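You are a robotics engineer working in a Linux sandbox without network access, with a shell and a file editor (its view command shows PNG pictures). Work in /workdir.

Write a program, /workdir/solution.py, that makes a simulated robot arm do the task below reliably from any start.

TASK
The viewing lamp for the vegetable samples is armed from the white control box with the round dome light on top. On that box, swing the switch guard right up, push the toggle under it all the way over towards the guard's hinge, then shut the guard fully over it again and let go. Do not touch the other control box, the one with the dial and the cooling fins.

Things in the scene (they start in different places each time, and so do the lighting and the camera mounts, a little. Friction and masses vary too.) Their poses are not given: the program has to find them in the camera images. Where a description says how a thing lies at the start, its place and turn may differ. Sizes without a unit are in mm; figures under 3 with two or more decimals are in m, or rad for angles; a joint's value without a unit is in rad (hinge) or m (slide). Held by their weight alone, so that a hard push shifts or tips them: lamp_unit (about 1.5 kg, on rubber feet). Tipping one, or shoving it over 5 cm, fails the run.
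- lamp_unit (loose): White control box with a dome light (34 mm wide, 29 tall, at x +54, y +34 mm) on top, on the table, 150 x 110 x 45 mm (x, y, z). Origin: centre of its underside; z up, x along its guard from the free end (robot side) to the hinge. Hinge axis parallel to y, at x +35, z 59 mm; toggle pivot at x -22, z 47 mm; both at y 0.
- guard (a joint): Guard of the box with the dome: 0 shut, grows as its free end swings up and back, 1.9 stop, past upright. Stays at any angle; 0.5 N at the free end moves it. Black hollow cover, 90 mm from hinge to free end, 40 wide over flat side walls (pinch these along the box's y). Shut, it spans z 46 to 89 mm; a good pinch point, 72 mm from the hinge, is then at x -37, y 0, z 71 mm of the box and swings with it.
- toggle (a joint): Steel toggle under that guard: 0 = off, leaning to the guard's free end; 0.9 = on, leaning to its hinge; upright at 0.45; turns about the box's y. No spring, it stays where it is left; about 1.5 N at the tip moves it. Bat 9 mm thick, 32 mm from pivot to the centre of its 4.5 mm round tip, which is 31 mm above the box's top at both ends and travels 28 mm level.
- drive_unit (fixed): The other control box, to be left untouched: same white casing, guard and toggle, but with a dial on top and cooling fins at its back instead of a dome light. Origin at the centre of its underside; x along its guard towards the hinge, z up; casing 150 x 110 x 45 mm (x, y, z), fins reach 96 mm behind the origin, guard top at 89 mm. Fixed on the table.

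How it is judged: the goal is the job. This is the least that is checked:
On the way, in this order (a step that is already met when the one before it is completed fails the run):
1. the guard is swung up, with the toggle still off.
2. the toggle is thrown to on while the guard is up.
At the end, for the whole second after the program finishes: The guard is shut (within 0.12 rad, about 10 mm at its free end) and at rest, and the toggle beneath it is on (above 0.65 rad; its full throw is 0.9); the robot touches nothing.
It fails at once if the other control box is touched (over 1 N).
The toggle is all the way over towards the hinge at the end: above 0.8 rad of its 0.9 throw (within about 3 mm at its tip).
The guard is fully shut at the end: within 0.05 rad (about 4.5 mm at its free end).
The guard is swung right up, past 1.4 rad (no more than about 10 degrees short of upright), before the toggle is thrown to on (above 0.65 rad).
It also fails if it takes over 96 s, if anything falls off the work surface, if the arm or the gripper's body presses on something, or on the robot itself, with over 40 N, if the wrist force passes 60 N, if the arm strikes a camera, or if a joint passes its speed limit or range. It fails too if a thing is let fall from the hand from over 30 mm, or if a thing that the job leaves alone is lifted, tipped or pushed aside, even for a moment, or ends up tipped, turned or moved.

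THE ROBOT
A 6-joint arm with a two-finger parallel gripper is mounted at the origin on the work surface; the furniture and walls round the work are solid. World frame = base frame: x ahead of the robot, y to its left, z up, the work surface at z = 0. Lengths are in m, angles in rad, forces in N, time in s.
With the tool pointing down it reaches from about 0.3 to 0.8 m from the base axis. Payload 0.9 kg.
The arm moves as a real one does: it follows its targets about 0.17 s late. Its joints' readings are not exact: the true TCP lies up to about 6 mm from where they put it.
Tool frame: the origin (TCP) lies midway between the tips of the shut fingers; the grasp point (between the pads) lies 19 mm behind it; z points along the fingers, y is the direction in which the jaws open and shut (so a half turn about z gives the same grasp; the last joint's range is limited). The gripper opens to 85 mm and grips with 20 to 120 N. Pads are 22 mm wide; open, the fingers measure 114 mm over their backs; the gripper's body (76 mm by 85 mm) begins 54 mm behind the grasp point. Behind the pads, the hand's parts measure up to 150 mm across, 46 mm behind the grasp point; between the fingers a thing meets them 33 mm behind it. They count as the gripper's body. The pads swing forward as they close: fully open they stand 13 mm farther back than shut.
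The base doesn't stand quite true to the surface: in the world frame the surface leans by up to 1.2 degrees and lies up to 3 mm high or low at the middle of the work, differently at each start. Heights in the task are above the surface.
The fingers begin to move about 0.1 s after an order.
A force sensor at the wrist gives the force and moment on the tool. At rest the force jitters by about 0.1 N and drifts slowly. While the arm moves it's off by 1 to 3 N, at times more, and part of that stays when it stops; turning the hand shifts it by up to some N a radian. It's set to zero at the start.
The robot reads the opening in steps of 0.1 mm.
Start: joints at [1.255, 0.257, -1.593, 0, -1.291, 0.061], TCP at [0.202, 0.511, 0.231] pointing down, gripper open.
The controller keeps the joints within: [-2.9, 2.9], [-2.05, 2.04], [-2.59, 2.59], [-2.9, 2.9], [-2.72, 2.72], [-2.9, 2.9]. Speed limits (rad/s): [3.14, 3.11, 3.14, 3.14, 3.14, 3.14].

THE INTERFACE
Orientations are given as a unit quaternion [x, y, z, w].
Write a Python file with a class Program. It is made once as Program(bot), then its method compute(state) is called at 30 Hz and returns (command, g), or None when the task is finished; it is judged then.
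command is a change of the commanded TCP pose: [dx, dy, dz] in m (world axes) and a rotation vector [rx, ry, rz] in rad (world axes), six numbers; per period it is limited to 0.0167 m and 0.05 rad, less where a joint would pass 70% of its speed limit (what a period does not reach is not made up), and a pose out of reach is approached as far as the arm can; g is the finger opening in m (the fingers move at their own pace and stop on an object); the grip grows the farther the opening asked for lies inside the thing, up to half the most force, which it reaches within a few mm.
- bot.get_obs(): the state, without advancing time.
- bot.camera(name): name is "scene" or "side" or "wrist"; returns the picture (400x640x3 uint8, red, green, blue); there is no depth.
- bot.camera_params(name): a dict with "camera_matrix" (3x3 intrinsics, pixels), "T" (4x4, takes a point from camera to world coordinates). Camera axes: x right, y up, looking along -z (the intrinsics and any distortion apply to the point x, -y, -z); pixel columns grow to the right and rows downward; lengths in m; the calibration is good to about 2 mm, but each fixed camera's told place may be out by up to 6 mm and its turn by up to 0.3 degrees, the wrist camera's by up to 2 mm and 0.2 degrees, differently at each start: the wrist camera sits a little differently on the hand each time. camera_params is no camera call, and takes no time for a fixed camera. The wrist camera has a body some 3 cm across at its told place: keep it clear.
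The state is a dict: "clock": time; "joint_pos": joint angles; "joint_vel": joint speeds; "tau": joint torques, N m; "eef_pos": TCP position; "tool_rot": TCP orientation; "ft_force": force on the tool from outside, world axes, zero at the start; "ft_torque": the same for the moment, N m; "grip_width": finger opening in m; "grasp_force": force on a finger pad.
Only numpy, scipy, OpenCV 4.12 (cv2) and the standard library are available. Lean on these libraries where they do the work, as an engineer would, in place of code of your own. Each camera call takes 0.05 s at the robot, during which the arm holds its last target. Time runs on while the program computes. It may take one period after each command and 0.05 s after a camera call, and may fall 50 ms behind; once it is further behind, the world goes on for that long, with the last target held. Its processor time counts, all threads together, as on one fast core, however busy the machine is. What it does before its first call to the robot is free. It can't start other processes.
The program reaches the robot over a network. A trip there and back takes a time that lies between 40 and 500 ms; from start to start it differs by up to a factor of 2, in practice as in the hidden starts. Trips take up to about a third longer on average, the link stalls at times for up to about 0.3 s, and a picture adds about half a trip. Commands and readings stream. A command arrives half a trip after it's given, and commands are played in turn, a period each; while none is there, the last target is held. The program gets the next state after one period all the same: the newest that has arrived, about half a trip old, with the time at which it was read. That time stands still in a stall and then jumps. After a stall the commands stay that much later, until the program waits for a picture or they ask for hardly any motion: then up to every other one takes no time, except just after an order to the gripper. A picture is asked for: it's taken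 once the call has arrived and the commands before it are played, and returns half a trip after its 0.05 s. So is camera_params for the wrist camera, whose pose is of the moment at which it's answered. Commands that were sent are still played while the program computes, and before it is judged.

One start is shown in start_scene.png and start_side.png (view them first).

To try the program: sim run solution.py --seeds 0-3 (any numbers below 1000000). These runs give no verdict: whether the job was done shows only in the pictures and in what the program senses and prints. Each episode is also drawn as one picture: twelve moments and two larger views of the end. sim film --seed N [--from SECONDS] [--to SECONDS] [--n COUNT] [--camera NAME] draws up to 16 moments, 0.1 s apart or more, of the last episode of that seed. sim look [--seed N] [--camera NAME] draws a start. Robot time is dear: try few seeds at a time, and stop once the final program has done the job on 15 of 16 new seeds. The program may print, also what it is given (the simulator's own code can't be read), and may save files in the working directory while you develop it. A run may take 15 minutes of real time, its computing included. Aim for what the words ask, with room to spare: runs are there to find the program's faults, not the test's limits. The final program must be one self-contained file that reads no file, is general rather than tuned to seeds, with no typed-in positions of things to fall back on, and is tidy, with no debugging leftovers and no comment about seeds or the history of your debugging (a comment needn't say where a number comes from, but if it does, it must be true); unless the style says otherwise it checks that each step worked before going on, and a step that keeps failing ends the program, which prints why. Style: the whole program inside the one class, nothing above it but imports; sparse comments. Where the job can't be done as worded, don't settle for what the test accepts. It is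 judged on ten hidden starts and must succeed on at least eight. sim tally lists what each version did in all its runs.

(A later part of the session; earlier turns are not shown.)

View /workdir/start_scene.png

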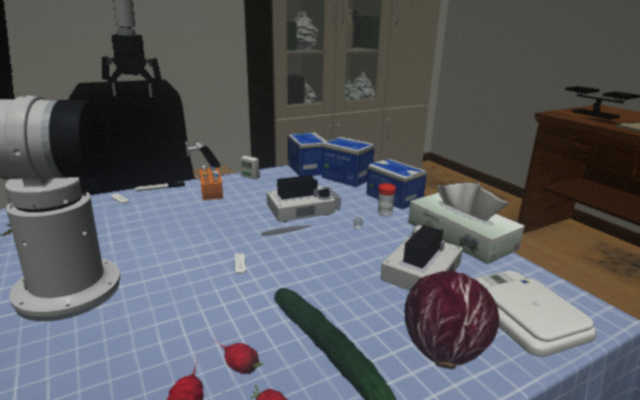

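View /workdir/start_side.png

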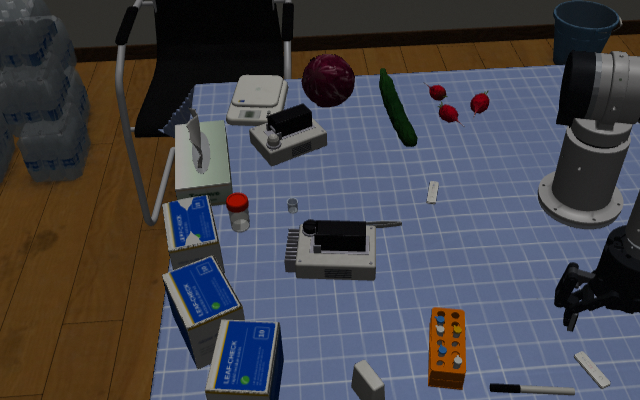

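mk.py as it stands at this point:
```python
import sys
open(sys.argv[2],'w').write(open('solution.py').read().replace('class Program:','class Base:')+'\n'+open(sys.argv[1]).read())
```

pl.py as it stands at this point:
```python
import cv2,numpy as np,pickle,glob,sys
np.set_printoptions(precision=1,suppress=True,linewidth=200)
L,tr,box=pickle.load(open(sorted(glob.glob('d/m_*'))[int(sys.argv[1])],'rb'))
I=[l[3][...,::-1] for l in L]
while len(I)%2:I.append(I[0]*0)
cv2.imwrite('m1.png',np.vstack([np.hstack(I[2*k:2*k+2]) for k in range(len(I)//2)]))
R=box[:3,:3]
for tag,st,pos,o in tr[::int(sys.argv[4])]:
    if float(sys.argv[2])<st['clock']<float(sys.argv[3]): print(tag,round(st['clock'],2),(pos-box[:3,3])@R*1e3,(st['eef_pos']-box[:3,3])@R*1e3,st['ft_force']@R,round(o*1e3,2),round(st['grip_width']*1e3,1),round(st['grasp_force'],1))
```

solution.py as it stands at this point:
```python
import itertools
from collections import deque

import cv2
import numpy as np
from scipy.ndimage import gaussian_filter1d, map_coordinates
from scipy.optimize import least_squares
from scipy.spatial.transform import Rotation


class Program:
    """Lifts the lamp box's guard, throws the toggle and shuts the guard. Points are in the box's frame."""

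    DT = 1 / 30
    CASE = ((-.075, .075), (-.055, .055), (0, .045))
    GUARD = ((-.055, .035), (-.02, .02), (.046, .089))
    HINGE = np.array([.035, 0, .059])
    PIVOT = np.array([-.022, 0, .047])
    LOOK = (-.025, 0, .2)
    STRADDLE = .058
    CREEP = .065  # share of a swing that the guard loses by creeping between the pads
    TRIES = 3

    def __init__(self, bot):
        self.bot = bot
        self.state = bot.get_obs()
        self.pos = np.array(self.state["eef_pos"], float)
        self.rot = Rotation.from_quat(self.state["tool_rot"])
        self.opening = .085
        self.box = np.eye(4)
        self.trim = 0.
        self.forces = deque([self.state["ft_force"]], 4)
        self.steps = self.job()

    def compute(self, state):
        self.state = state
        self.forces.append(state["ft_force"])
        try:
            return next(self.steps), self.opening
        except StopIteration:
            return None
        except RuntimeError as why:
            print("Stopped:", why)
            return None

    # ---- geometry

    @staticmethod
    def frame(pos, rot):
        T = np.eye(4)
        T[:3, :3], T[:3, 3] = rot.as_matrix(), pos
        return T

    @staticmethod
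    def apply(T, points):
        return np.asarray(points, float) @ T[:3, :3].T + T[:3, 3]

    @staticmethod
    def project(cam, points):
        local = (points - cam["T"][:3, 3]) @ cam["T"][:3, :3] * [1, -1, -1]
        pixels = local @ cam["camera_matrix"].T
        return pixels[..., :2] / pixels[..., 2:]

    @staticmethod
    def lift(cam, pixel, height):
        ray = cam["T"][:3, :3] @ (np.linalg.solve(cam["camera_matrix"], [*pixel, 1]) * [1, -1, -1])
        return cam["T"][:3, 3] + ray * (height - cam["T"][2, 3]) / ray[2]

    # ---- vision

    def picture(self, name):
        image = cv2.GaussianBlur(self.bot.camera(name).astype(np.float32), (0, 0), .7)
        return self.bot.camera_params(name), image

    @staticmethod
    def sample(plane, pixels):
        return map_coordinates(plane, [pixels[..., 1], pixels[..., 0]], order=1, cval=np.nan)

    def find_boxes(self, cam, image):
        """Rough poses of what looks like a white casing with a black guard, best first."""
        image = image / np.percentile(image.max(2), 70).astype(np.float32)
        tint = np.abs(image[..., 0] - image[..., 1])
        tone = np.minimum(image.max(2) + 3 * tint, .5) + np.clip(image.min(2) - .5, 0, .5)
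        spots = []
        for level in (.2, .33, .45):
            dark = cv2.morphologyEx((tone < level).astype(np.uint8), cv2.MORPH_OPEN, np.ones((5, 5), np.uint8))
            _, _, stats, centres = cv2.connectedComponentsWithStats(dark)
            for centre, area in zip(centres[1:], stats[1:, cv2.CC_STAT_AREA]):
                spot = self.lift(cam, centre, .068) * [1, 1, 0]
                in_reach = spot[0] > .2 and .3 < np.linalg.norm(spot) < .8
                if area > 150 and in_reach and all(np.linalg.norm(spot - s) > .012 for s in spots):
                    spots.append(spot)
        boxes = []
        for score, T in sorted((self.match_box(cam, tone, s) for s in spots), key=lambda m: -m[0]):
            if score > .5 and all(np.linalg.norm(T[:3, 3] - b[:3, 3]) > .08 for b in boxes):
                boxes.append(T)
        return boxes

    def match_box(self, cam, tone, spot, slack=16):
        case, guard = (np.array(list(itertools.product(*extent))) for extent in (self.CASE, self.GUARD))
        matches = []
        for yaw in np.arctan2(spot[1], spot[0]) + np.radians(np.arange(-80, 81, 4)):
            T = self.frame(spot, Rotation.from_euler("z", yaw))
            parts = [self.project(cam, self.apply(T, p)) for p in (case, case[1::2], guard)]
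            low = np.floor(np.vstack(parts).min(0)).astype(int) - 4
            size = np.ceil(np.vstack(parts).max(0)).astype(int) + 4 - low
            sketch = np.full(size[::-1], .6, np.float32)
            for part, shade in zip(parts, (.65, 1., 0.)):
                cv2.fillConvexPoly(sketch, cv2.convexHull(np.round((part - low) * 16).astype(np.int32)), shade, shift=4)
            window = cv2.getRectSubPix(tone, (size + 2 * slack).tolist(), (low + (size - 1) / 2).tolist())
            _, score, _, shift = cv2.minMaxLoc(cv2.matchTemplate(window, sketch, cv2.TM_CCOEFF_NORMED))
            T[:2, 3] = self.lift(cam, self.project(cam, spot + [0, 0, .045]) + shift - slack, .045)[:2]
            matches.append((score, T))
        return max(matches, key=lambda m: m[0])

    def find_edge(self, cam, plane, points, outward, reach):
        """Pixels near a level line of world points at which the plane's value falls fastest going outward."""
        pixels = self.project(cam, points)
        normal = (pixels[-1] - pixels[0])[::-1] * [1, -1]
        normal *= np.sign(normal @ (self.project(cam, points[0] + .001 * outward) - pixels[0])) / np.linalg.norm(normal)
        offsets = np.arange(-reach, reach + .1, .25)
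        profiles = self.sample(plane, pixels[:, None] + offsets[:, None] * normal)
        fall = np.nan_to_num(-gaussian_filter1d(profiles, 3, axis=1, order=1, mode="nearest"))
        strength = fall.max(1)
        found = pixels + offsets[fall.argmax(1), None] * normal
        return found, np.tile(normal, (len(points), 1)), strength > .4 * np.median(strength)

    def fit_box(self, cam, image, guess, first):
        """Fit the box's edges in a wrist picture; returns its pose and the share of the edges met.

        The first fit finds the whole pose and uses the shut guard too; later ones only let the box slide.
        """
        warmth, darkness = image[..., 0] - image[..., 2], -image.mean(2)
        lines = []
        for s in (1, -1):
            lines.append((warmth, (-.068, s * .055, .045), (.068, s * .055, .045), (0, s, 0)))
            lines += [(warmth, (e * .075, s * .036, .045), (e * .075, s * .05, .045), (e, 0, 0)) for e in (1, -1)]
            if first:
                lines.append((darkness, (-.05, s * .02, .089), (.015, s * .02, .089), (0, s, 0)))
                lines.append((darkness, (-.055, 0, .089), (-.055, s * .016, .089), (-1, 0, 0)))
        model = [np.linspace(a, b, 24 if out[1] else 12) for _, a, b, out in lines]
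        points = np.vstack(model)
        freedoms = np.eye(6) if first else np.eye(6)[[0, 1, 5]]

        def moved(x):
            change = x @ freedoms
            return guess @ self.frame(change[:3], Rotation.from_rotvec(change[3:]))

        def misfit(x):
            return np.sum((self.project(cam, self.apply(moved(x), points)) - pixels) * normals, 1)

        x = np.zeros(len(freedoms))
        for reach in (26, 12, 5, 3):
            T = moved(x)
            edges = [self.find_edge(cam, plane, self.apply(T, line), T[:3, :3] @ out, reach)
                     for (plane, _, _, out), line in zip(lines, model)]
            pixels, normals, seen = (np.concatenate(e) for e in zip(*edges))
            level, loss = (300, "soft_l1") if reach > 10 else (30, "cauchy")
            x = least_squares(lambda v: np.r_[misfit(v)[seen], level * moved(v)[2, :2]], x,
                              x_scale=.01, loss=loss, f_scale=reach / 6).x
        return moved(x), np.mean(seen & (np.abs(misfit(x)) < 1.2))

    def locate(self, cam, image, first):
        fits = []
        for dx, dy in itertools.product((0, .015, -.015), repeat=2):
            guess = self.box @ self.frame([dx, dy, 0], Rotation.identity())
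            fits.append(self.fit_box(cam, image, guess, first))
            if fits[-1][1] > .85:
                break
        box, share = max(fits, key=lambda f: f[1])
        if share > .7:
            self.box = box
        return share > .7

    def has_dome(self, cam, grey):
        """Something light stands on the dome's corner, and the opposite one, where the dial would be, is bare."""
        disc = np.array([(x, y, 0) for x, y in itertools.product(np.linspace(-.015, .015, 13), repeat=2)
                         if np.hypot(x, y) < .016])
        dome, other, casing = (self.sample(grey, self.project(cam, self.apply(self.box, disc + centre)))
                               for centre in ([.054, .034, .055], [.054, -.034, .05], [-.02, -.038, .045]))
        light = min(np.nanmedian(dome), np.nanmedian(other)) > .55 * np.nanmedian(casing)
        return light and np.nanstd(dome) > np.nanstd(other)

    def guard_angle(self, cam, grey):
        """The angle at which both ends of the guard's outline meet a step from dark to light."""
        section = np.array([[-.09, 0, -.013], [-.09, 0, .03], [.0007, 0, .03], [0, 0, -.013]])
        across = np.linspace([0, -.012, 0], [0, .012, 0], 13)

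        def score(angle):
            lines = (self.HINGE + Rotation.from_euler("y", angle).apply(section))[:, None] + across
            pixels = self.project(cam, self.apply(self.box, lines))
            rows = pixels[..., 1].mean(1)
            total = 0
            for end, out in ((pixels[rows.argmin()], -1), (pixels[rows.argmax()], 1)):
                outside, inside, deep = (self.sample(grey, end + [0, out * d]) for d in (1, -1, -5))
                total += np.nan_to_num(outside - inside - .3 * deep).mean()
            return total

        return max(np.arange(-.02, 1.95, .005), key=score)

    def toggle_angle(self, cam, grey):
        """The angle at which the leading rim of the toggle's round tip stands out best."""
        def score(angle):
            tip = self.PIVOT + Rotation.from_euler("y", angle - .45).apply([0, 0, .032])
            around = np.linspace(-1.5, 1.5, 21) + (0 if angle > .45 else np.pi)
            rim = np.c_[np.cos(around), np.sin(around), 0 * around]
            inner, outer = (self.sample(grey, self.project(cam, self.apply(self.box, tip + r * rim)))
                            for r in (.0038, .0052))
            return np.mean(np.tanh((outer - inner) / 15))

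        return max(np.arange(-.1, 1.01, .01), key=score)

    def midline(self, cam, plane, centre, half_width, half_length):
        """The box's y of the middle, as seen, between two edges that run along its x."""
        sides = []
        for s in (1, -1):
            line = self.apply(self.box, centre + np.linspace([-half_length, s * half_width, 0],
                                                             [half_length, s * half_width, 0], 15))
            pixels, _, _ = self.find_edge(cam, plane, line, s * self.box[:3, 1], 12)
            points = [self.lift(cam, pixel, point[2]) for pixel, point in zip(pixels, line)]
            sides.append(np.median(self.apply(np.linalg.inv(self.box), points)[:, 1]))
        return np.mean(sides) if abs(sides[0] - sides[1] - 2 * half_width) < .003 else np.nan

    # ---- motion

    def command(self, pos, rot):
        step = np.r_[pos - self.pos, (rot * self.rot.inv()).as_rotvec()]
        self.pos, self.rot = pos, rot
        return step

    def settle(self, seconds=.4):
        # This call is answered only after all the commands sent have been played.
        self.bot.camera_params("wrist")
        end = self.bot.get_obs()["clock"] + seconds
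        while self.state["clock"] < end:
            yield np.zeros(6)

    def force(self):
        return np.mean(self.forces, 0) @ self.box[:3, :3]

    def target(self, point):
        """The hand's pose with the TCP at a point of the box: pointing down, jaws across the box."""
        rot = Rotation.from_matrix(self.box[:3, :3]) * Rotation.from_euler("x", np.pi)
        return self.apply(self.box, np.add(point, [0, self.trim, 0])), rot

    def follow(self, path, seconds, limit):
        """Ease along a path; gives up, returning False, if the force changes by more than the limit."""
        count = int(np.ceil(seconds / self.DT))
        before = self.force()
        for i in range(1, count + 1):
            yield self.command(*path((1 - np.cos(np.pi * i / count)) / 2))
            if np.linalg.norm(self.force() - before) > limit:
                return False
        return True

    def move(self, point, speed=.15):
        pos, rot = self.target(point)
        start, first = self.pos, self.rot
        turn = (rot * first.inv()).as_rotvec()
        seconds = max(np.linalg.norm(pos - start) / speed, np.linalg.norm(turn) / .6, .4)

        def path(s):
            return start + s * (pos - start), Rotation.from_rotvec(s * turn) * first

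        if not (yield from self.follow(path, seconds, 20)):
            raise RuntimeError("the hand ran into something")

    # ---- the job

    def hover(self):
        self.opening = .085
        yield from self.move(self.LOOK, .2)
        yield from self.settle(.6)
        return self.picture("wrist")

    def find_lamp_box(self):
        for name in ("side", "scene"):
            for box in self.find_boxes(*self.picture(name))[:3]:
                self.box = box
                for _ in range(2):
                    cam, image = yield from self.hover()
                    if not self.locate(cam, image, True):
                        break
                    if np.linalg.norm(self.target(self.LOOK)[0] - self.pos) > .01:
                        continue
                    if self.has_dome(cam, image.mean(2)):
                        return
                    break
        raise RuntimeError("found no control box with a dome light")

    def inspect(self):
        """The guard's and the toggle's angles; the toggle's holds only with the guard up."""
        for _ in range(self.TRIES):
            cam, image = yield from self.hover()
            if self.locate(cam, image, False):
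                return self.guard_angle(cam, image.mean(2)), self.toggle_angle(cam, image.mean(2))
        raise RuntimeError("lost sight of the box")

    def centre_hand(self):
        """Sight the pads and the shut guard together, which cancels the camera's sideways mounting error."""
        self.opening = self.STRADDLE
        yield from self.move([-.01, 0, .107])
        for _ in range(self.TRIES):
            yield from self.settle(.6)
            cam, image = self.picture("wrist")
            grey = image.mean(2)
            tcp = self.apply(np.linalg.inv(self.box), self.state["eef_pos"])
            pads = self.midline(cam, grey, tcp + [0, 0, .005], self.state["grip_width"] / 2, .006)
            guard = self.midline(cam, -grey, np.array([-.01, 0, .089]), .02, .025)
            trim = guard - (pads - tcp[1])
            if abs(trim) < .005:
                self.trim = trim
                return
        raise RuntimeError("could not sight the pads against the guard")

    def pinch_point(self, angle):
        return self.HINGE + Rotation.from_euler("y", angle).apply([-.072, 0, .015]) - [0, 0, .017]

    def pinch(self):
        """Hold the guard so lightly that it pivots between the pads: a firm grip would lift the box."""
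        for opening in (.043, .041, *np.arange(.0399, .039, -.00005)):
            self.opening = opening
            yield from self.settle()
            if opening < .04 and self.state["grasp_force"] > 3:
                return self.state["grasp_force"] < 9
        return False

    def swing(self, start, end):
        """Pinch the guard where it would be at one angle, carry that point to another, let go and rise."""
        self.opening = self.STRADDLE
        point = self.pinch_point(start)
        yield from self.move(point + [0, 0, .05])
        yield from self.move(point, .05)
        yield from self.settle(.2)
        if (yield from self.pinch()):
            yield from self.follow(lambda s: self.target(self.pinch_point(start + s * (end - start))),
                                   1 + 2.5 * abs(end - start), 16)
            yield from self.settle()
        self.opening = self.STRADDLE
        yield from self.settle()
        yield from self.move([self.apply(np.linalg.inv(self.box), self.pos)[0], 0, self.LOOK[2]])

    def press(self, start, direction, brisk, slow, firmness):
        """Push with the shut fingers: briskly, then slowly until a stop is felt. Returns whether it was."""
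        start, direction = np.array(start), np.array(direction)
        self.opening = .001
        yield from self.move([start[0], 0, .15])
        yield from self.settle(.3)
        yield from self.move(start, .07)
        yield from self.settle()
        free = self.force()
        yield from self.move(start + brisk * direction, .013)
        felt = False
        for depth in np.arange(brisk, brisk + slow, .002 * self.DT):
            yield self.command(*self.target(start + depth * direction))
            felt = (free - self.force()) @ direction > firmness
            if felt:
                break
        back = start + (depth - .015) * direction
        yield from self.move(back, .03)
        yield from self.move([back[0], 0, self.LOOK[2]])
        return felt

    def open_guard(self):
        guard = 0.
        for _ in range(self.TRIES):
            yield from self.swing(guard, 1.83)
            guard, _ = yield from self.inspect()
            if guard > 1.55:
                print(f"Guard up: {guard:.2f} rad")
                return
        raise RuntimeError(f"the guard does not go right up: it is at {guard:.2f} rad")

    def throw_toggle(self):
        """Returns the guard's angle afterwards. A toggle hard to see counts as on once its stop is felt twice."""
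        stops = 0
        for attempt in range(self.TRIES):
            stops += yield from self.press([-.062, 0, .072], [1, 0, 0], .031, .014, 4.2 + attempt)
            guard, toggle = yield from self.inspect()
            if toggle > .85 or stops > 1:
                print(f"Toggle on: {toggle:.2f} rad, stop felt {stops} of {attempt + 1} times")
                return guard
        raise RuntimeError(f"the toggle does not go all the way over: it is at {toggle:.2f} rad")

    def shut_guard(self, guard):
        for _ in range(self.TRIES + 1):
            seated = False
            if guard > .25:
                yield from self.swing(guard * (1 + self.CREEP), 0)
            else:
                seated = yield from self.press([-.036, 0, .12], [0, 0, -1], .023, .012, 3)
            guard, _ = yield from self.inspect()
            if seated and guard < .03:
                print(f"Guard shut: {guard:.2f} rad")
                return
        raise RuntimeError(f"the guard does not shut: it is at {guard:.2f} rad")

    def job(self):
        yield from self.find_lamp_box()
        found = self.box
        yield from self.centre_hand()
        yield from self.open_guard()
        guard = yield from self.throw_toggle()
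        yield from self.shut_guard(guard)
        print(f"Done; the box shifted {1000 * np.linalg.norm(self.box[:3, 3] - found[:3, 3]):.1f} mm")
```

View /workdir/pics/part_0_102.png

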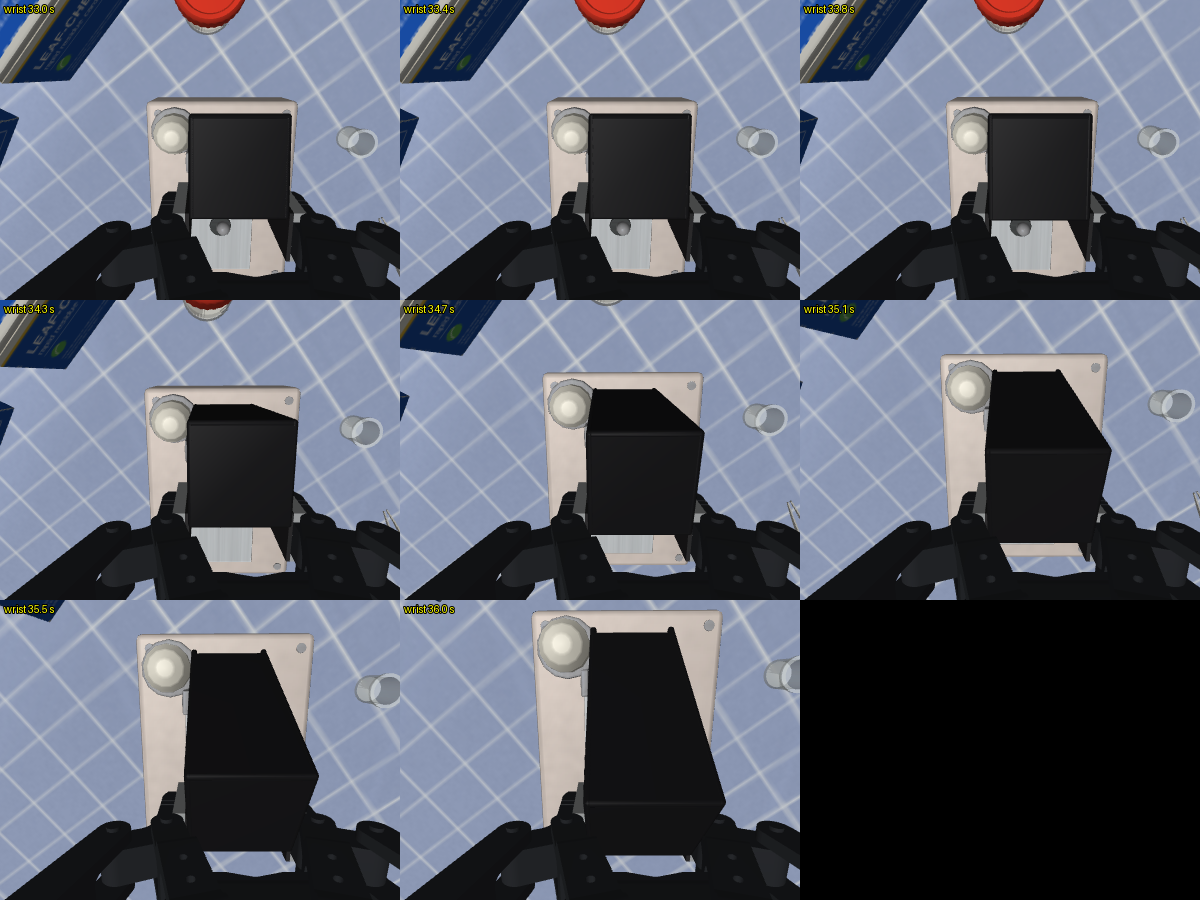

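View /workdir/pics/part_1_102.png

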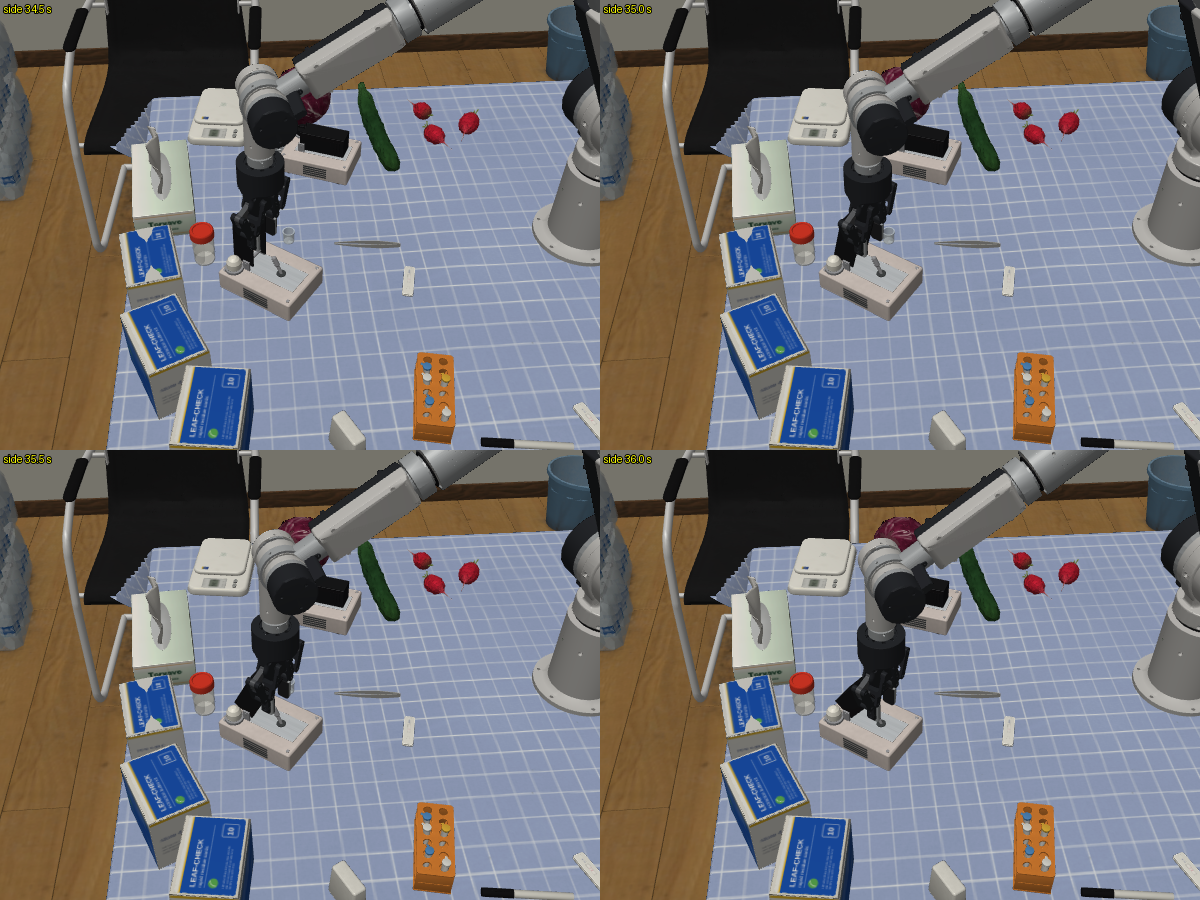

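```bash
cd /workdir; cat > t7.py <<'E'
import cv2,numpy as np,pickle,glob,time
from solution import Program,Rotation
P=Program.__new__(Program)
for f in sorted(glob.glob('d/m_*'))[2:]:
    L,tr,box=pickle.load(open(f,'rb'));first=True;r=[]
    for k,(_,c,p,im,b) in enumerate(L):
        if c!='wrist' or p['T'][2,3]<.3: continue
        im=im.astype('f4');P.box=b;P.locate(p,im,first);first=False
        q=dict(p);q['camera_matrix']=p['camera_matrix']-np.array([[0,0,0],[0,0,25],[0,0,0]])
        r.append((round(P.guard_angle(p,im.mean(2)).item(),3),round(P.guard_angle(q,im.mean(2)[25:]).item(),3)))
    print(r)
E
echo "old estimator (full, top cropped)"; python3 t7.py
python3 - <<'E'
s=open('solution.py').read()
def rep(a,b):
    global s
    assert s.count(a)==1,a
    s=s.replace(a,b)
a=s.index("            total = 0\n");b=s.index("        return max(np.arange(-.02")
s=s[:a]+'''            top, bottom = pixels[rows.argmin()], pixels[rows.argmax()]
            steps = [self.sample(grey, end + out) - self.sample(grey, end - out)
                     for end, out in ((top, [0, -1]), (bottom, [0, 1]))]
            inside = self.sample(grey, np.linspace(top + [0, 4], bottom - [0, 4], 30))
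            return np.nan_to_num(steps).mean(1).sum() - 4 * np.nanmean(np.maximum(inside - dark, 0))

'''+s[b:]
rep('''        across = np.linspace([0, -.012, 0], [0, .012, 0], 13)
''','''        across = np.linspace([0, -.012, 0], [0, .012, 0], 13)
        casing = np.linspace([-.06, -.04, .045], [.06, -.04, .045], 15)
        dark = .55 * np.median(self.sample(grey, self.project(cam, self.apply(self.box, casing))))
''')
rep('"""The angle at which both ends of the guard\'s outline meet a step from dark to light."""','"""The angle at which the guard\'s outline is dark inside and meets a step to light at both ends."""')
rep("    STRADDLE =","    LOOK_RAISED = (-.007, 0, .2)  # keeps the raised guard in the picture\n    STRADDLE =")
rep('''    def hover(self):
        self.opening = .085
        yield from self.move(self.LOOK, .2)''','''    def hover(self, point):
        self.opening = .085
        yield from self.move(point, .2)''')
rep('''                    cam, image = yield from self.hover()''','''                    cam, image = yield from self.hover(self.LOOK)''')
rep("def inspect(self):","def inspect(self, point):")
rep("yield from self.hover()","yield from self.hover(point)")
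rep('''1.83)
            guard, _ = yield from self.inspect()''','''1.8)
            guard, _ = yield from self.inspect(self.LOOK_RAISED)''')
rep("toggle = yield from self.inspect()","toggle = yield from self.inspect(self.LOOK_RAISED)")
rep("yield from self.inspect()","yield from self.inspect(self.LOOK)")
rep("- [0, 0, .017]","- [0, 0, .013]")
rep('''            if toggle > .85 or stops > 1:''','''            if guard < 1.5:
                raise RuntimeError(f"the guard is no longer up: it is at {guard:.2f} rad")
            if toggle > .85 or stops > 1:''')
open('solution.py','w').write(s)
s=open('p5.txt').read().replace("def inspect(s):","def inspect(s,p):").replace("Base.inspect(s)","Base.inspect(s,p)")
open('p5.txt','w').write(s)
E
echo new; python3 t7.py
```

```text
old estimator (full, top cropped)
[(0.045, 0.045), (0.005, 0.005), (1.67, 1.24), (1.67, 1.22), (1.03, 1.03), (0.0, 0.0)]
[(-0.005, -0.005), (0.035, 0.035), (1.645, 1.945), (1.645, 1.945), (0.0, 0.0)]
[(0.005, 0.005), (1.7, 1.64), (1.7, 1.22), (0.005, 0.005), (0.0, 0.0)]
[(0.01, 0.01), (1.705, 1.64), (1.705, 1.22), (0.02, 0.02), (0.0, 0.0)]
[(0.0, 0.0), (1.695, 1.235), (1.695, 1.225), (0.025, 0.025), (-0.005, -0.005)]
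[(0.02, 0.02), (1.67, 1.635), (1.67, 1.22), (0.055, 0.055), (0.0, 0.0)]
[(0.02, 0.02)]
new
[(0.15, 0.15), (0.005, 0.005), (1.67, 1.755), (1.67, 1.805), (1.03, 1.03), (0.0, 0.0)]
[(-0.005, -0.005), (0.035, 0.035), (1.645, 1.945), (1.645, 1.945), (0.005, 0.005)]
[(0.005, 0.005), (1.7, 1.64), (1.7, 1.635), (0.005, 0.005), (0.0, 0.0)]
[(0.01, 0.01), (1.705, 1.64), (1.705, 1.635), (0.02, 0.02), (0.0, 0.0)]
[(0.0, 0.0), (1.695, 1.635), (1.695, 1.635), (0.025, 0.025), (-0.005, -0.005)]
[(0.02, 0.02), (1.67, 1.73), (1.67, 1.81), (0.055, 0.055), (0.0, 0.0)]
[(0.02, 0.02)]
```

```bash
cd /workdir; sed -i 's/\[.0007, 0, .03\], \[0, 0, -.013\]\]/[.0007, 0, .03]]/' solution.py; python3 t7.py; python3 mk.py p5.txt probe.py; sim run probe.py --seeds 102; python3 pl.py -1 0 0 1
```

View /workdir/m1.png

```text
[(0.0, 0.0), (-0.01, -0.01), (1.675, 1.68), (1.675, 1.68), (1.03, 1.03), (0.0, 0.0)]
[(-0.005, -0.005), (0.035, 0.035), (1.65, 1.655), (1.65, 1.655), (0.0, 0.0)]
[(0.0, 0.0), (1.705, 1.71), (1.705, 1.71), (0.0, 0.0), (0.0, 0.0)]
[(0.0, 0.0), (1.71, 1.715), (1.71, 1.715), (0.02, 0.02), (-0.005, -0.005)]
[(0.0, 0.0), (1.7, 1.705), (1.7, 1.705), (0.025, 0.025), (0.005, 0.005)]
[(0.0, 0.0), (1.675, 1.675), (1.67, 1.68), (0.055, 0.055), (-0.005, -0.005)]
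[(0.0, 0.0)]
seed 102: ran (50.93 s, 0.7 s of it while the program computed)
  peaks (forces smoothed over 0.04 s; joint_speed as a share of its limit): {'wrist_N': 9.53, 'joint_speed': 0.19}
  printed:
    fit 1.0 [598.08  88.91  -3.26] [  0.73  -0.9  -36.93] coarse err [ 7.16 -9.85  3.27] g0 0.005
    fit 1.0 [598.17  89.23  -3.37] [  0.78  -0.73 -36.94] coarse err [ 0.13 -0.3   0.11] g0 -0.01
    trim 0.58
     pinch True 39.9 3.974032737314701 [-0.09  1.35  2.66] 36
     swing True [-3.73 -4.89 -6.14] [3.66 5.73 3.4 ] grip 3.8539587892591953 6.958929598331451
     refit 0.98 moved [-1.29  0.03] 0.33 t 18.925 guard,toggle [1.69, -0.02]
    Guard up: 1.69 rad
     press True deepest -26.5 F0 0.1 median -1.7 peak -6.1
     refit 0.98 moved [-1.   -0.21] 0.23 t 29.5333 guard,toggle [1.69, 0.91]
    Toggle on: 0.91 rad, stop felt 1 of 1 times
     pinch True 39.9 4.452089890837669 [0.66 0.27 2.13] 36
     swing True [-1.02 -0.03 -0.25] [4.49 6.82 8.83] grip 3.4468560107052326 9.862003326416016
     refit 1.0 moved [-1.37 -0.2 ] 0.08 t 41.8583 guard,toggle [0.09, 0.11]
     press True deepest -95.8 F0 0.1 median -0.3 peak -6.7
     refit 1.0 moved [-1.35 -0.17] 0.05 t 49.2167 guard,toggle [0.0, 0.55]
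    Guard shut: 0.00 rad
    Done; the box shifted 1.4 mm
seed 102 drawn, picture: /workdir/pics/film_18_102.png
1 run
```

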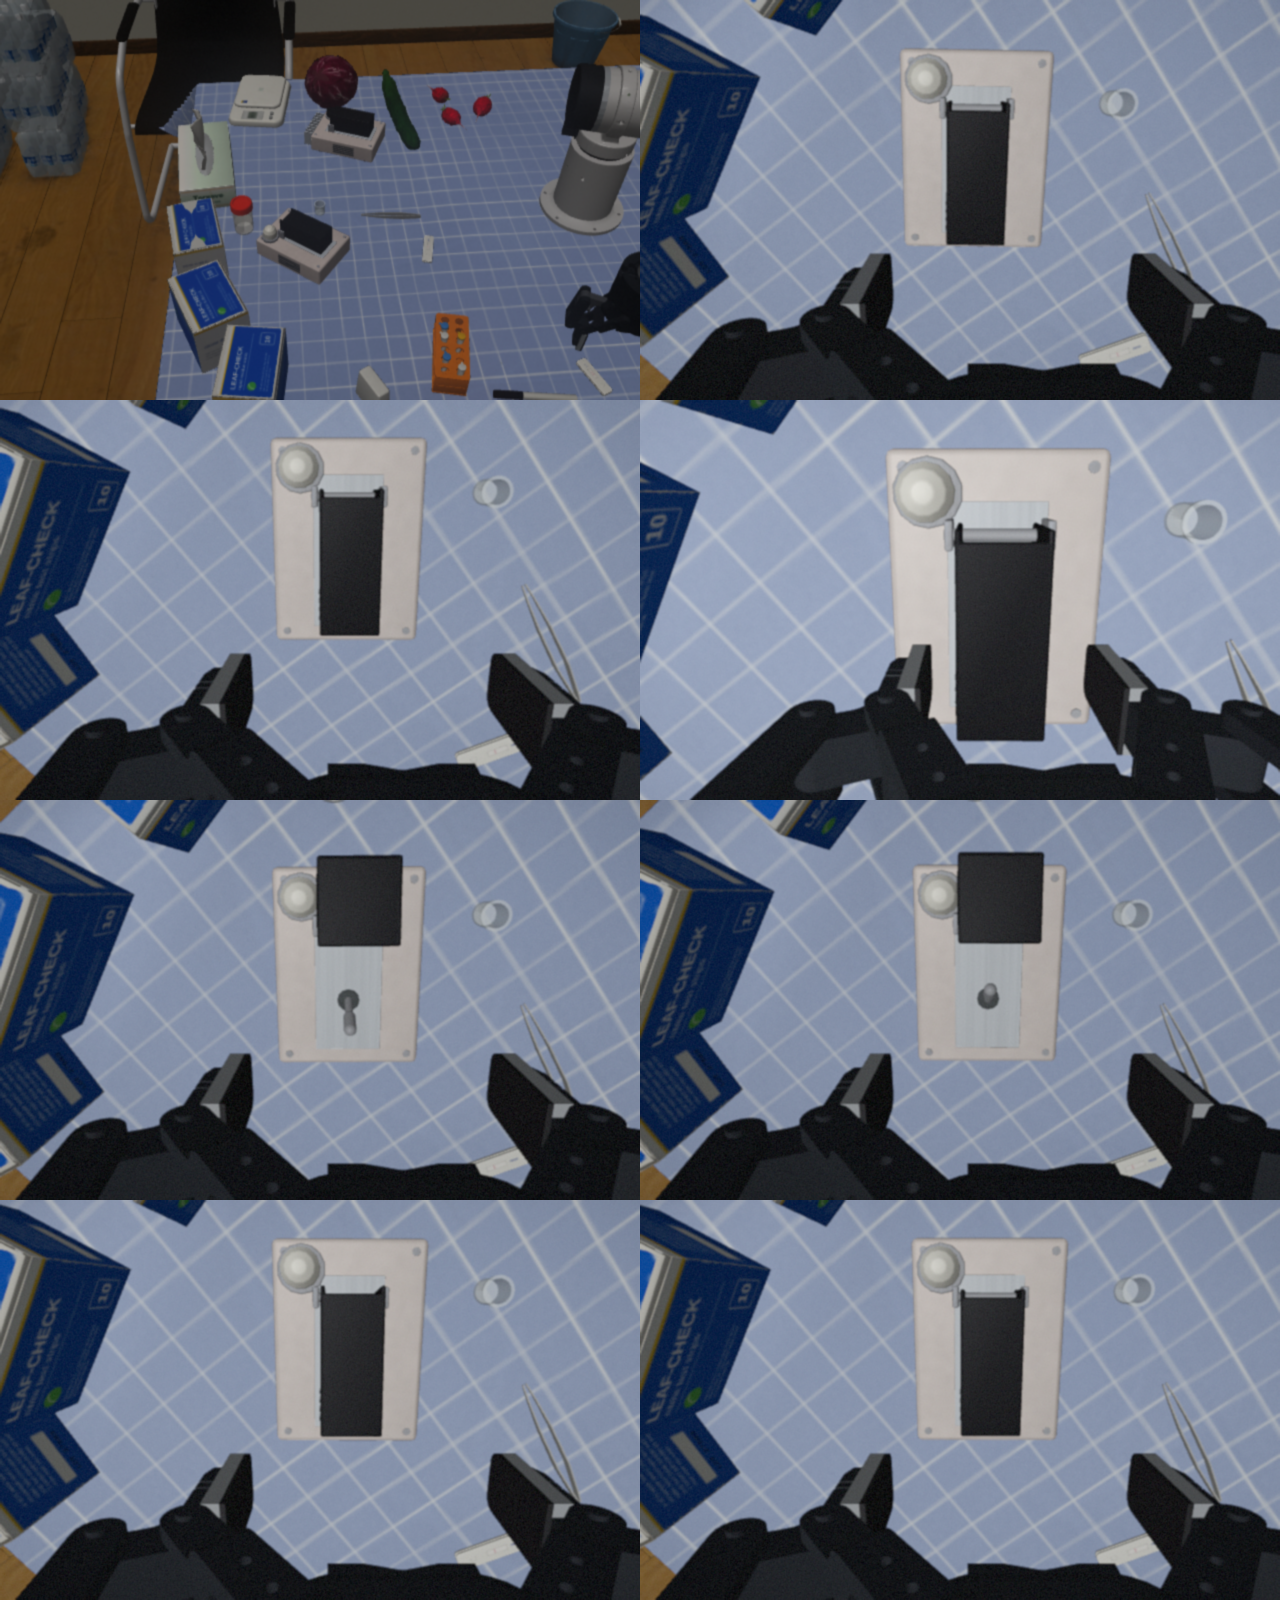

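```bash
cd /workdir; python3 pl.py -1 33 40.5 6
```

```text
pinch 33.03 [ 66.3   0.8 112.7] [ 66.3   1.2 113.3] [0.5 0.2 2.1] 39.9 40.0 3.7
swing 33.23 [ 66.3   0.8 112.7] [ 66.3   1.2 113.3] [0.8 0.1 2.2] 39.9 40.0 4.5
swing 33.43 [ 65.6   0.8 113. ] [ 66.3   1.2 113.3] [0.6 0.  2.1] 39.9 40.0 4.5
swing 33.63 [ 64.2   0.8 113.7] [ 66.3   1.2 113.3] [1.6 0.5 3.8] 39.9 40.0 4.5
swing 33.83 [ 61.9   0.7 114.6] [ 66.3   1.2 113.1] [3.1 0.9 8.7] 39.9 40.0 5.3
swing 34.03 [ 58.9   0.7 115.7] [ 65.9   1.  113.1] [4.3 5.3 4.6] 39.9 40.0 5.6
swing 34.23 [ 55.1   0.7 116.8] [ 62.9   0.6 113.7] [3.3 5.3 3.8] 39.9 40.0 4.6
swing 34.43 [ 50.6   0.7 117.9] [ 59.    0.3 114.3] [2.5 5.7 2.7] 39.9 40.0 3.8
swing 34.63 [ 45.4   0.7 118.9] [ 54.4   0.2 115. ] [2.1 5.2 1.5] 39.9 40.0 3.5
swing 34.83 [ 39.5   0.7 119.4] [ 49.4   0.2 115.9] [2.2 5.3 0.5] 39.9 40.0 3.5
swing 35.03 [ 33.1   0.7 119.5] [ 43.8   0.2 116.6] [ 1.   5.2 -0. ] 39.9 40.0 3.5
swing 35.23 [ 26.3   0.6 119. ] [ 37.6   0.2 116.9] [1.1 5.2 0.6] 39.9 40.0 3.5
swing 35.43 [ 19.3   0.6 117.8] [ 30.9   0.3 116.7] [ 1.7  5.1 -0. ] 39.9 40.0 3.5
swing 35.63 [ 12.2   0.6 115.8] [ 24.    0.4 115.9] [1.7 5.2 1.4] 39.9 40.0 3.5
swing 35.83 [  5.2   0.6 113.1] [ 16.9   0.4 114.3] [1.3 5.5 0.9] 39.9 40.0 3.4
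swing 36.03 [ -1.5   0.5 109.6] [  9.8   0.5 112. ] [0.9 5.8 1.2] 39.9 40.0 3.5
swing 36.23 [ -7.8   0.5 105.5] [  2.8   0.6 109. ] [0.9 6.2 1.3] 39.9 40.0 3.5
swing 36.43 [-13.5   0.5 100.9] [ -3.7   0.7 105.2] [1.5 5.9 1.8] 39.9 40.0 3.5
swing 36.63 [-18.6   0.5  96. ] [ -9.7   0.7 100.9] [1.6 5.8 1.6] 39.9 40.0 3.6
swing 36.83 [-23.    0.5  90.8] [-15.2   0.8  96.2] [0.9 6.2 1.7] 39.9 40.0 3.8
swing 37.03 [-26.6   0.5  85.7] [-19.9   0.9  91.2] [0.6 6.8 1.6] 39.9 40.0 4.0
swing 37.23 [-29.5   0.5  80.6] [-23.7   0.9  86.7] [0.9 6.7 1. ] 39.9 40.0 4.3
swing 37.43 [-31.8   0.5  76. ] [-26.6   1.1  82.9] [2.3 5.8 0.9] 39.9 40.0 6.2
swing 37.63 [-33.5   0.4  71.7] [-28.7   1.4  79.7] [2.9 4.1 2.9] 39.9 40.0 9.8
swing 37.83 [-34.8   0.4  68.1] [-31.3   1.4  75.1] [2.2 4.5 1.5] 39.9 40.0 9.0
swing 38.03 [-35.7   0.4  65.2] [-33.3   1.4  71. ] [1.1 5.3 2.4] 39.9 40.0 8.3
swing 38.23 [-36.2   0.4  63. ] [-34.6   1.4  67.7] [0.9 5.3 2.7] 39.9 40.0 8.1
swing 38.43 [-36.5   0.4  61.6] [-35.4   1.4  65.1] [-0.6  5.4  2.9] 39.9 40.0 7.9
swing 38.63 [-36.7   0.4  61. ] [-36.    1.4  63.4] [-0.7  5.2  3.1] 39.9 40.0 7.9
swing 38.92 [-36.7   0.4  61. ] [-36.3   1.4  62.2] [-0.7  5.9  2.7] 39.9 40.0 7.8
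swing 39.12 [-36.7   0.4  61. ] [-36.3   1.4  62.2] [-0.6  5.7  2.9] 39.9 40.0 7.8
swing 39.42 [-36.7   0.4  61. ] [-36.3   1.4  62.2] [-0.4  5.7  2.8] 58.0 40.0 7.8
swing 39.62 [-36.7   0.4  61. ] [-36.9  -0.1  60.9] [-0.1  0.3  0. ] 58.0 57.8 0.0
swing 39.79 [-36.7   0.4  71.7] [-36.7  -0.2  60.8] [-0.   0.4  0.4] 58.0 58.0 0.0
swing 40.02 [-36.7   0.4 107.5] [-37.5  -0.4  60.8] [ 0.5  0.5 -0.4] 58.0 58.0 0.0
swing 40.23 [-36.7   0.4 153.5] [-39.3  -2.5  66.6] [-0.2 -0.3 -2. ] 58.0 58.0 0.0
swing 40.42 [-36.7   0.4 189.3] [-37.5  -0.2 101.5] [-1.9  0.1  1. ] 58.0 58.0 0.0
```

```bash
cd /workdir; sed -i 's/\[0, 0, -1\], .023, .012, 3/[0, 0, -1], .021, .014, 3/' solution.py; sim run solution.py --seeds 200-207 | grep -v drawn
```

```text
seed 200: ran (50.35 s, 0.47 s of it while the program computed)
  peaks (forces smoothed over 0.04 s; joint_speed as a share of its limit): {'wrist_N': 11.59, 'joint_speed': 0.18}
  printed:
    Guard up: 1.65 rad
    Toggle on: 0.91 rad, stop felt 1 of 1 times
    Guard shut: 0.00 rad
    Done; the box shifted 0.7 mm
seed 201: ran (50.38 s, 0.67 s of it while the program computed)
  peaks (forces smoothed over 0.04 s; joint_speed as a share of its limit): {'wrist_N': 8.2, 'joint_speed': 0.2}
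  printed:
    Guard up: 1.66 rad
    Toggle on: 0.91 rad, stop felt 1 of 1 times
    Guard shut: 0.01 rad
    Done; the box shifted 0.2 mm
seed 202: ran (51.42 s, 0.52 s of it while the program computed)
  peaks (forces smoothed over 0.04 s; joint_speed as a share of its limit): {'wrist_N': 8.21, 'joint_speed': 0.22}
  printed:
    Guard up: 1.64 rad
    Toggle on: 0.90 rad, stop felt 1 of 1 times
    Guard shut: 0.01 rad
    Done; the box shifted 0.2 mm
seed 203: ran (50.15 s, 0.57 s of it while the program computed)
  peaks (forces smoothed over 0.04 s; joint_speed as a share of its limit): {'wrist_N': 12.01, 'joint_speed': 0.22}
  printed:
    Guard up: 1.66 rad
    Toggle on: 0.91 rad, stop felt 1 of 1 times
    Guard shut: 0.00 rad
    Done; the box shifted 0.9 mm
seed 204: ran (50.27 s, 0.49 s of it while the program computed)
  peaks (forces smoothed over 0.04 s; joint_speed as a share of its limit): {'wrist_N': 8.56, 'joint_speed': 0.23}
  printed:
    Guard up: 1.66 rad
    Toggle on: 0.91 rad, stop felt 1 of 1 times
    Guard shut: 0.01 rad
    Done; the box shifted 0.3 mm
seed 205: ran (51.2 s, 0.53 s of it while the program computed)
  peaks (forces smoothed over 0.04 s; joint_speed as a share of its limit): {'wrist_N': 8.53, 'joint_speed': 0.23}
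  printed:
    Guard up: 1.67 rad
    Toggle on: 0.90 rad, stop felt 1 of 1 times
    Guard shut: 0.00 rad
    Done; the box shifted 0.6 mm
seed 206: ran (49.98 s, 0.48 s of it while the program computed)
  peaks (forces smoothed over 0.04 s; joint_speed as a share of its limit): {'wrist_N': 8.59, 'joint_speed': 0.21}
  printed:
    Guard up: 1.66 rad
    Toggle on: 0.91 rad, stop felt 1 of 1 times
    Guard shut: 0.00 rad
    Done; the box shifted 0.6 mm
seed 207: ran (49.74 s, 0.74 s of it while the program computed)
  peaks (forces smoothed over 0.04 s; joint_speed as a share of its limit): {'wrist_N': 8.83, 'joint_speed': 0.21}
  printed:
    Guard up: 1.67 rad
    Toggle on: 0.91 rad, stop felt 1 of 1 times
    Guard shut: 0.00 rad
    Done; the box shifted 0.4 mm
8 run
```

```bash
cd /workdir; sim run solution.py --seeds 208-215 | grep -v drawn; python3 - <<'E'
import cv2,numpy as np,glob
o=[]
for s in range(200,216):
    im=cv2.imread(glob.glob(f'pics/film_*_{s}.png')[0]);o.append(cv2.resize(im[675:],(480,185),interpolation=cv2.INTER_AREA))
cv2.imwrite('m1.png',np.vstack([np.hstack(o[k:k+4]) for k in range(0,16,4)]))
E
sim tally
```

View /workdir/m1.png

```text
seed 208: ran (50.7 s, 0.49 s of it while the program computed)
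  peaks (forces smoothed over 0.04 s; joint_speed as a share of its limit): {'wrist_N': 8.69, 'joint_speed': 0.21}
  printed:
    Guard up: 1.65 rad
    Toggle on: 0.91 rad, stop felt 1 of 1 times
    Guard shut: 0.01 rad
    Done; the box shifted 0.3 mm
seed 209: ran (54.29 s, 0.58 s of it while the program computed)
  peaks (forces smoothed over 0.04 s; joint_speed as a share of its limit): {'wrist_N': 9.71, 'joint_speed': 0.24}
  printed:
    Guard up: 1.64 rad
    Toggle on: 0.90 rad, stop felt 1 of 1 times
    Guard shut: -0.00 rad
    Done; the box shifted 0.5 mm
seed 210: ran (51.97 s, 0.51 s of it while the program computed)
  peaks (forces smoothed over 0.04 s; joint_speed as a share of its limit): {'wrist_N': 8.98, 'joint_speed': 0.29}
  printed:
    Guard up: 1.63 rad
    Toggle on: 0.91 rad, stop felt 1 of 1 times
    Guard shut: 0.01 rad
    Done; the box shifted 0.1 mm
seed 211: ran (50.93 s, 0.48 s of it while the program computed)
  peaks (forces smoothed over 0.04 s; joint_speed as a share of its limit): {'wrist_N': 10.29, 'joint_speed': 0.23}
  printed:
    Guard up: 1.67 rad
    Toggle on: 0.90 rad, stop felt 1 of 1 times
    Guard shut: 0.01 rad
    Done; the box shifted 0.8 mm
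seed 212: ran (54.83 s, 0.67 s of it while the program computed)
  peaks (forces smoothed over 0.04 s; joint_speed as a share of its limit): {'wrist_N': 7.62, 'joint_speed': 0.23}
  printed:
    Guard up: 1.61 rad
    Toggle on: 0.91 rad, stop felt 1 of 1 times
    Guard shut: 0.01 rad
    Done; the box shifted 0.7 mm
seed 213: ran (52.9 s, 0.55 s of it while the program computed)
  peaks (forces smoothed over 0.04 s; joint_speed as a share of its limit): {'wrist_N': 8.87, 'joint_speed': 0.24}
  printed:
    Guard up: 1.63 rad
    Toggle on: 0.91 rad, stop felt 1 of 1 times
    Guard shut: 0.00 rad
    Done; the box shifted 0.1 mm
seed 214: ran (51.52 s, 0.58 s of it while the program computed)
  peaks (forces smoothed over 0.04 s; joint_speed as a share of its limit): {'wrist_N': 8.01, 'joint_speed': 0.21}
  printed:
    Guard up: 1.66 rad
    Toggle on: 0.91 rad, stop felt 1 of 1 times
    Guard shut: 0.01 rad
    Done; the box shifted 0.3 mm
seed 215: ran (51.75 s, 0.57 s of it while the program computed)
  peaks (forces smoothed over 0.04 s; joint_speed as a share of its limit): {'wrist_N': 7.26, 'joint_speed': 0.26}
  printed:
    Guard up: 1.65 rad
    Toggle on: 0.90 rad, stop felt 1 of 1 times
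    Guard shut: -0.01 rad
    Done; the box shifted 0.7 mm
8 run
version 1, probe.py: 1 runs, on seeds 1; peak wrist force 0 N, highest fall 0 mm, largest shift of a thing to be left alone 0 mm
version 2, probe.py: 1 runs, on seeds 4; peak wrist force 1 N, highest fall 0 mm, largest shift of a thing to be left alone 0 mm
version 3, probe.py: 1 runs, on seeds 4; peak wrist force 11 N, highest fall 1 mm, largest shift of a thing to be left alone 0 mm
version 4, probe.py: 1 runs, on seeds 4; peak wrist force 11 N, highest fall 0 mm, largest shift of a thing to be left alone 0 mm
version 5, probe.py: 2 runs, on seeds 1-2; peak wrist force 17 N, highest fall 0 mm, largest shift of a thing to be left alone 0 mm
version 6, probe.py: 4 runs, on seeds 5-8; peak wrist force 11 N, highest fall 0 mm, largest shift of a thing to be left alone 0 mm
version 7, probe.py: 1 runs, on seeds 7; peak wrist force 8 N, highest fall 0 mm, largest shift of a thing to be left alone 0 mm
version 8, solution.py: 6 runs, on seeds 100-105; peak wrist force 17 N, highest fall 0 mm, largest shift of a thing to be left alone 0 mm
version 9, probe.py: 1 runs, on seeds 102; peak wrist force 10 N, highest fall 0 mm, largest shift of a thing to be left alone 0 mm
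version 10, solution.py as it stands: 16 runs, on seeds 200-215; peak wrist force 12 N, highest fall 0 mm, largest shift of a thing to be left alone 0 mm
```

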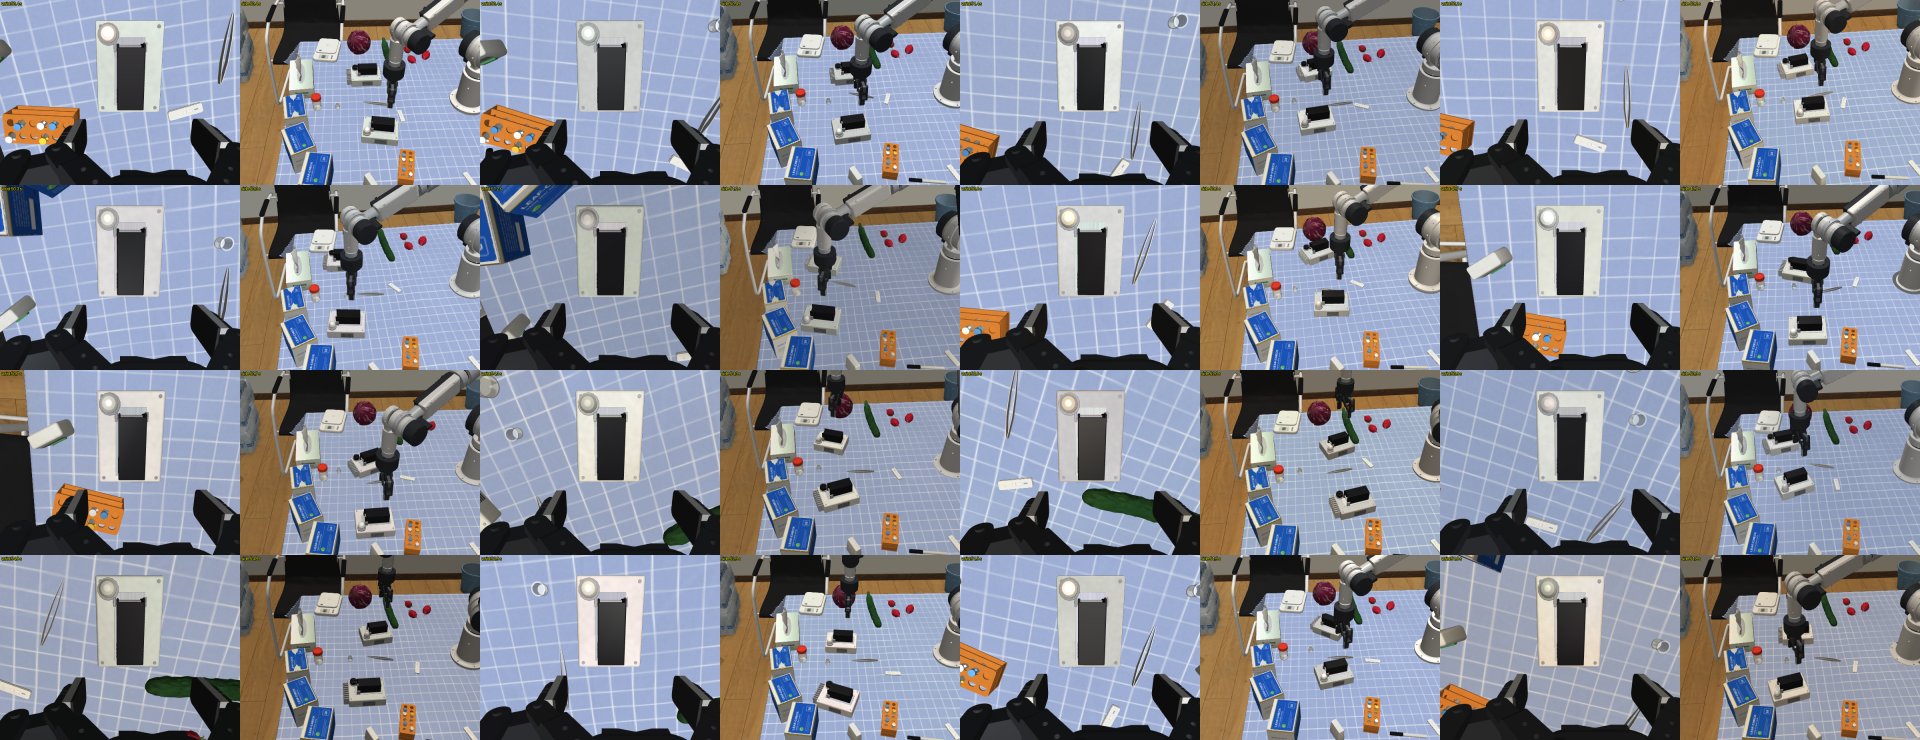

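```bash
cd /workdir; rm -rf d t?.py p?.txt pl.py mk.py probe.py m1.png m2.png __pycache__; ls; grep -n "dbg\|pickle\|seed\|open(\|#" solution.py; sed -n 1,45p solution.py; wc -l solution.py; sim tally | tail -1
```

```text
pics
solution.py
start_scene.png
start_side.png
20:    LOOK_RAISED = (-.007, 0, .2)  # keeps the raised guard in the picture
22:    CREEP = .065  # share of a swing that the guard loses by creeping between the pads
47:    # ---- geometry
70:    # ---- vision
227:    # ---- motion
235:        # This call is answered only after all the commands sent have been played.
271:    # ---- the job
import itertools
from collections import deque

import cv2
import numpy as np
from scipy.ndimage import gaussian_filter1d, map_coordinates
from scipy.optimize import least_squares
from scipy.spatial.transform import Rotation


class Program:
    """Lifts the lamp box's guard, throws the toggle and shuts the guard. Points are in the box's frame."""

    DT = 1 / 30
    CASE = ((-.075, .075), (-.055, .055), (0, .045))
    GUARD = ((-.055, .035), (-.02, .02), (.046, .089))
    HINGE = np.array([.035, 0, .059])
    PIVOT = np.array([-.022, 0, .047])
    LOOK = (-.025, 0, .2)
    LOOK_RAISED = (-.007, 0, .2)  # keeps the raised guard in the picture
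    STRADDLE = .058
    CREEP = .065  # share of a swing that the guard loses by creeping between the pads
    TRIES = 3

    def __init__(self, bot):
        self.bot = bot
        self.state = bot.get_obs()
        self.pos = np.array(self.state["eef_pos"], float)
        self.rot = Rotation.from_quat(self.state["tool_rot"])
        self.opening = .085
        self.box = np.eye(4)
        self.trim = 0.
        self.forces = deque([self.state["ft_force"]], 4)
        self.steps = self.job()

    def compute(self, state):
        self.state = state
        self.forces.append(state["ft_force"])
        try:
            return next(self.steps), self.opening
        except StopIteration:
            return None
        except RuntimeError as why:
            print("Stopped:", why)
            return None
410 solution.py
version 10, solution.py as it stands: 16 runs, on seeds 200-215; peak wrist force 12 N, highest fall 0 mm, largest shift of a thing to be left alone 0 mm
```

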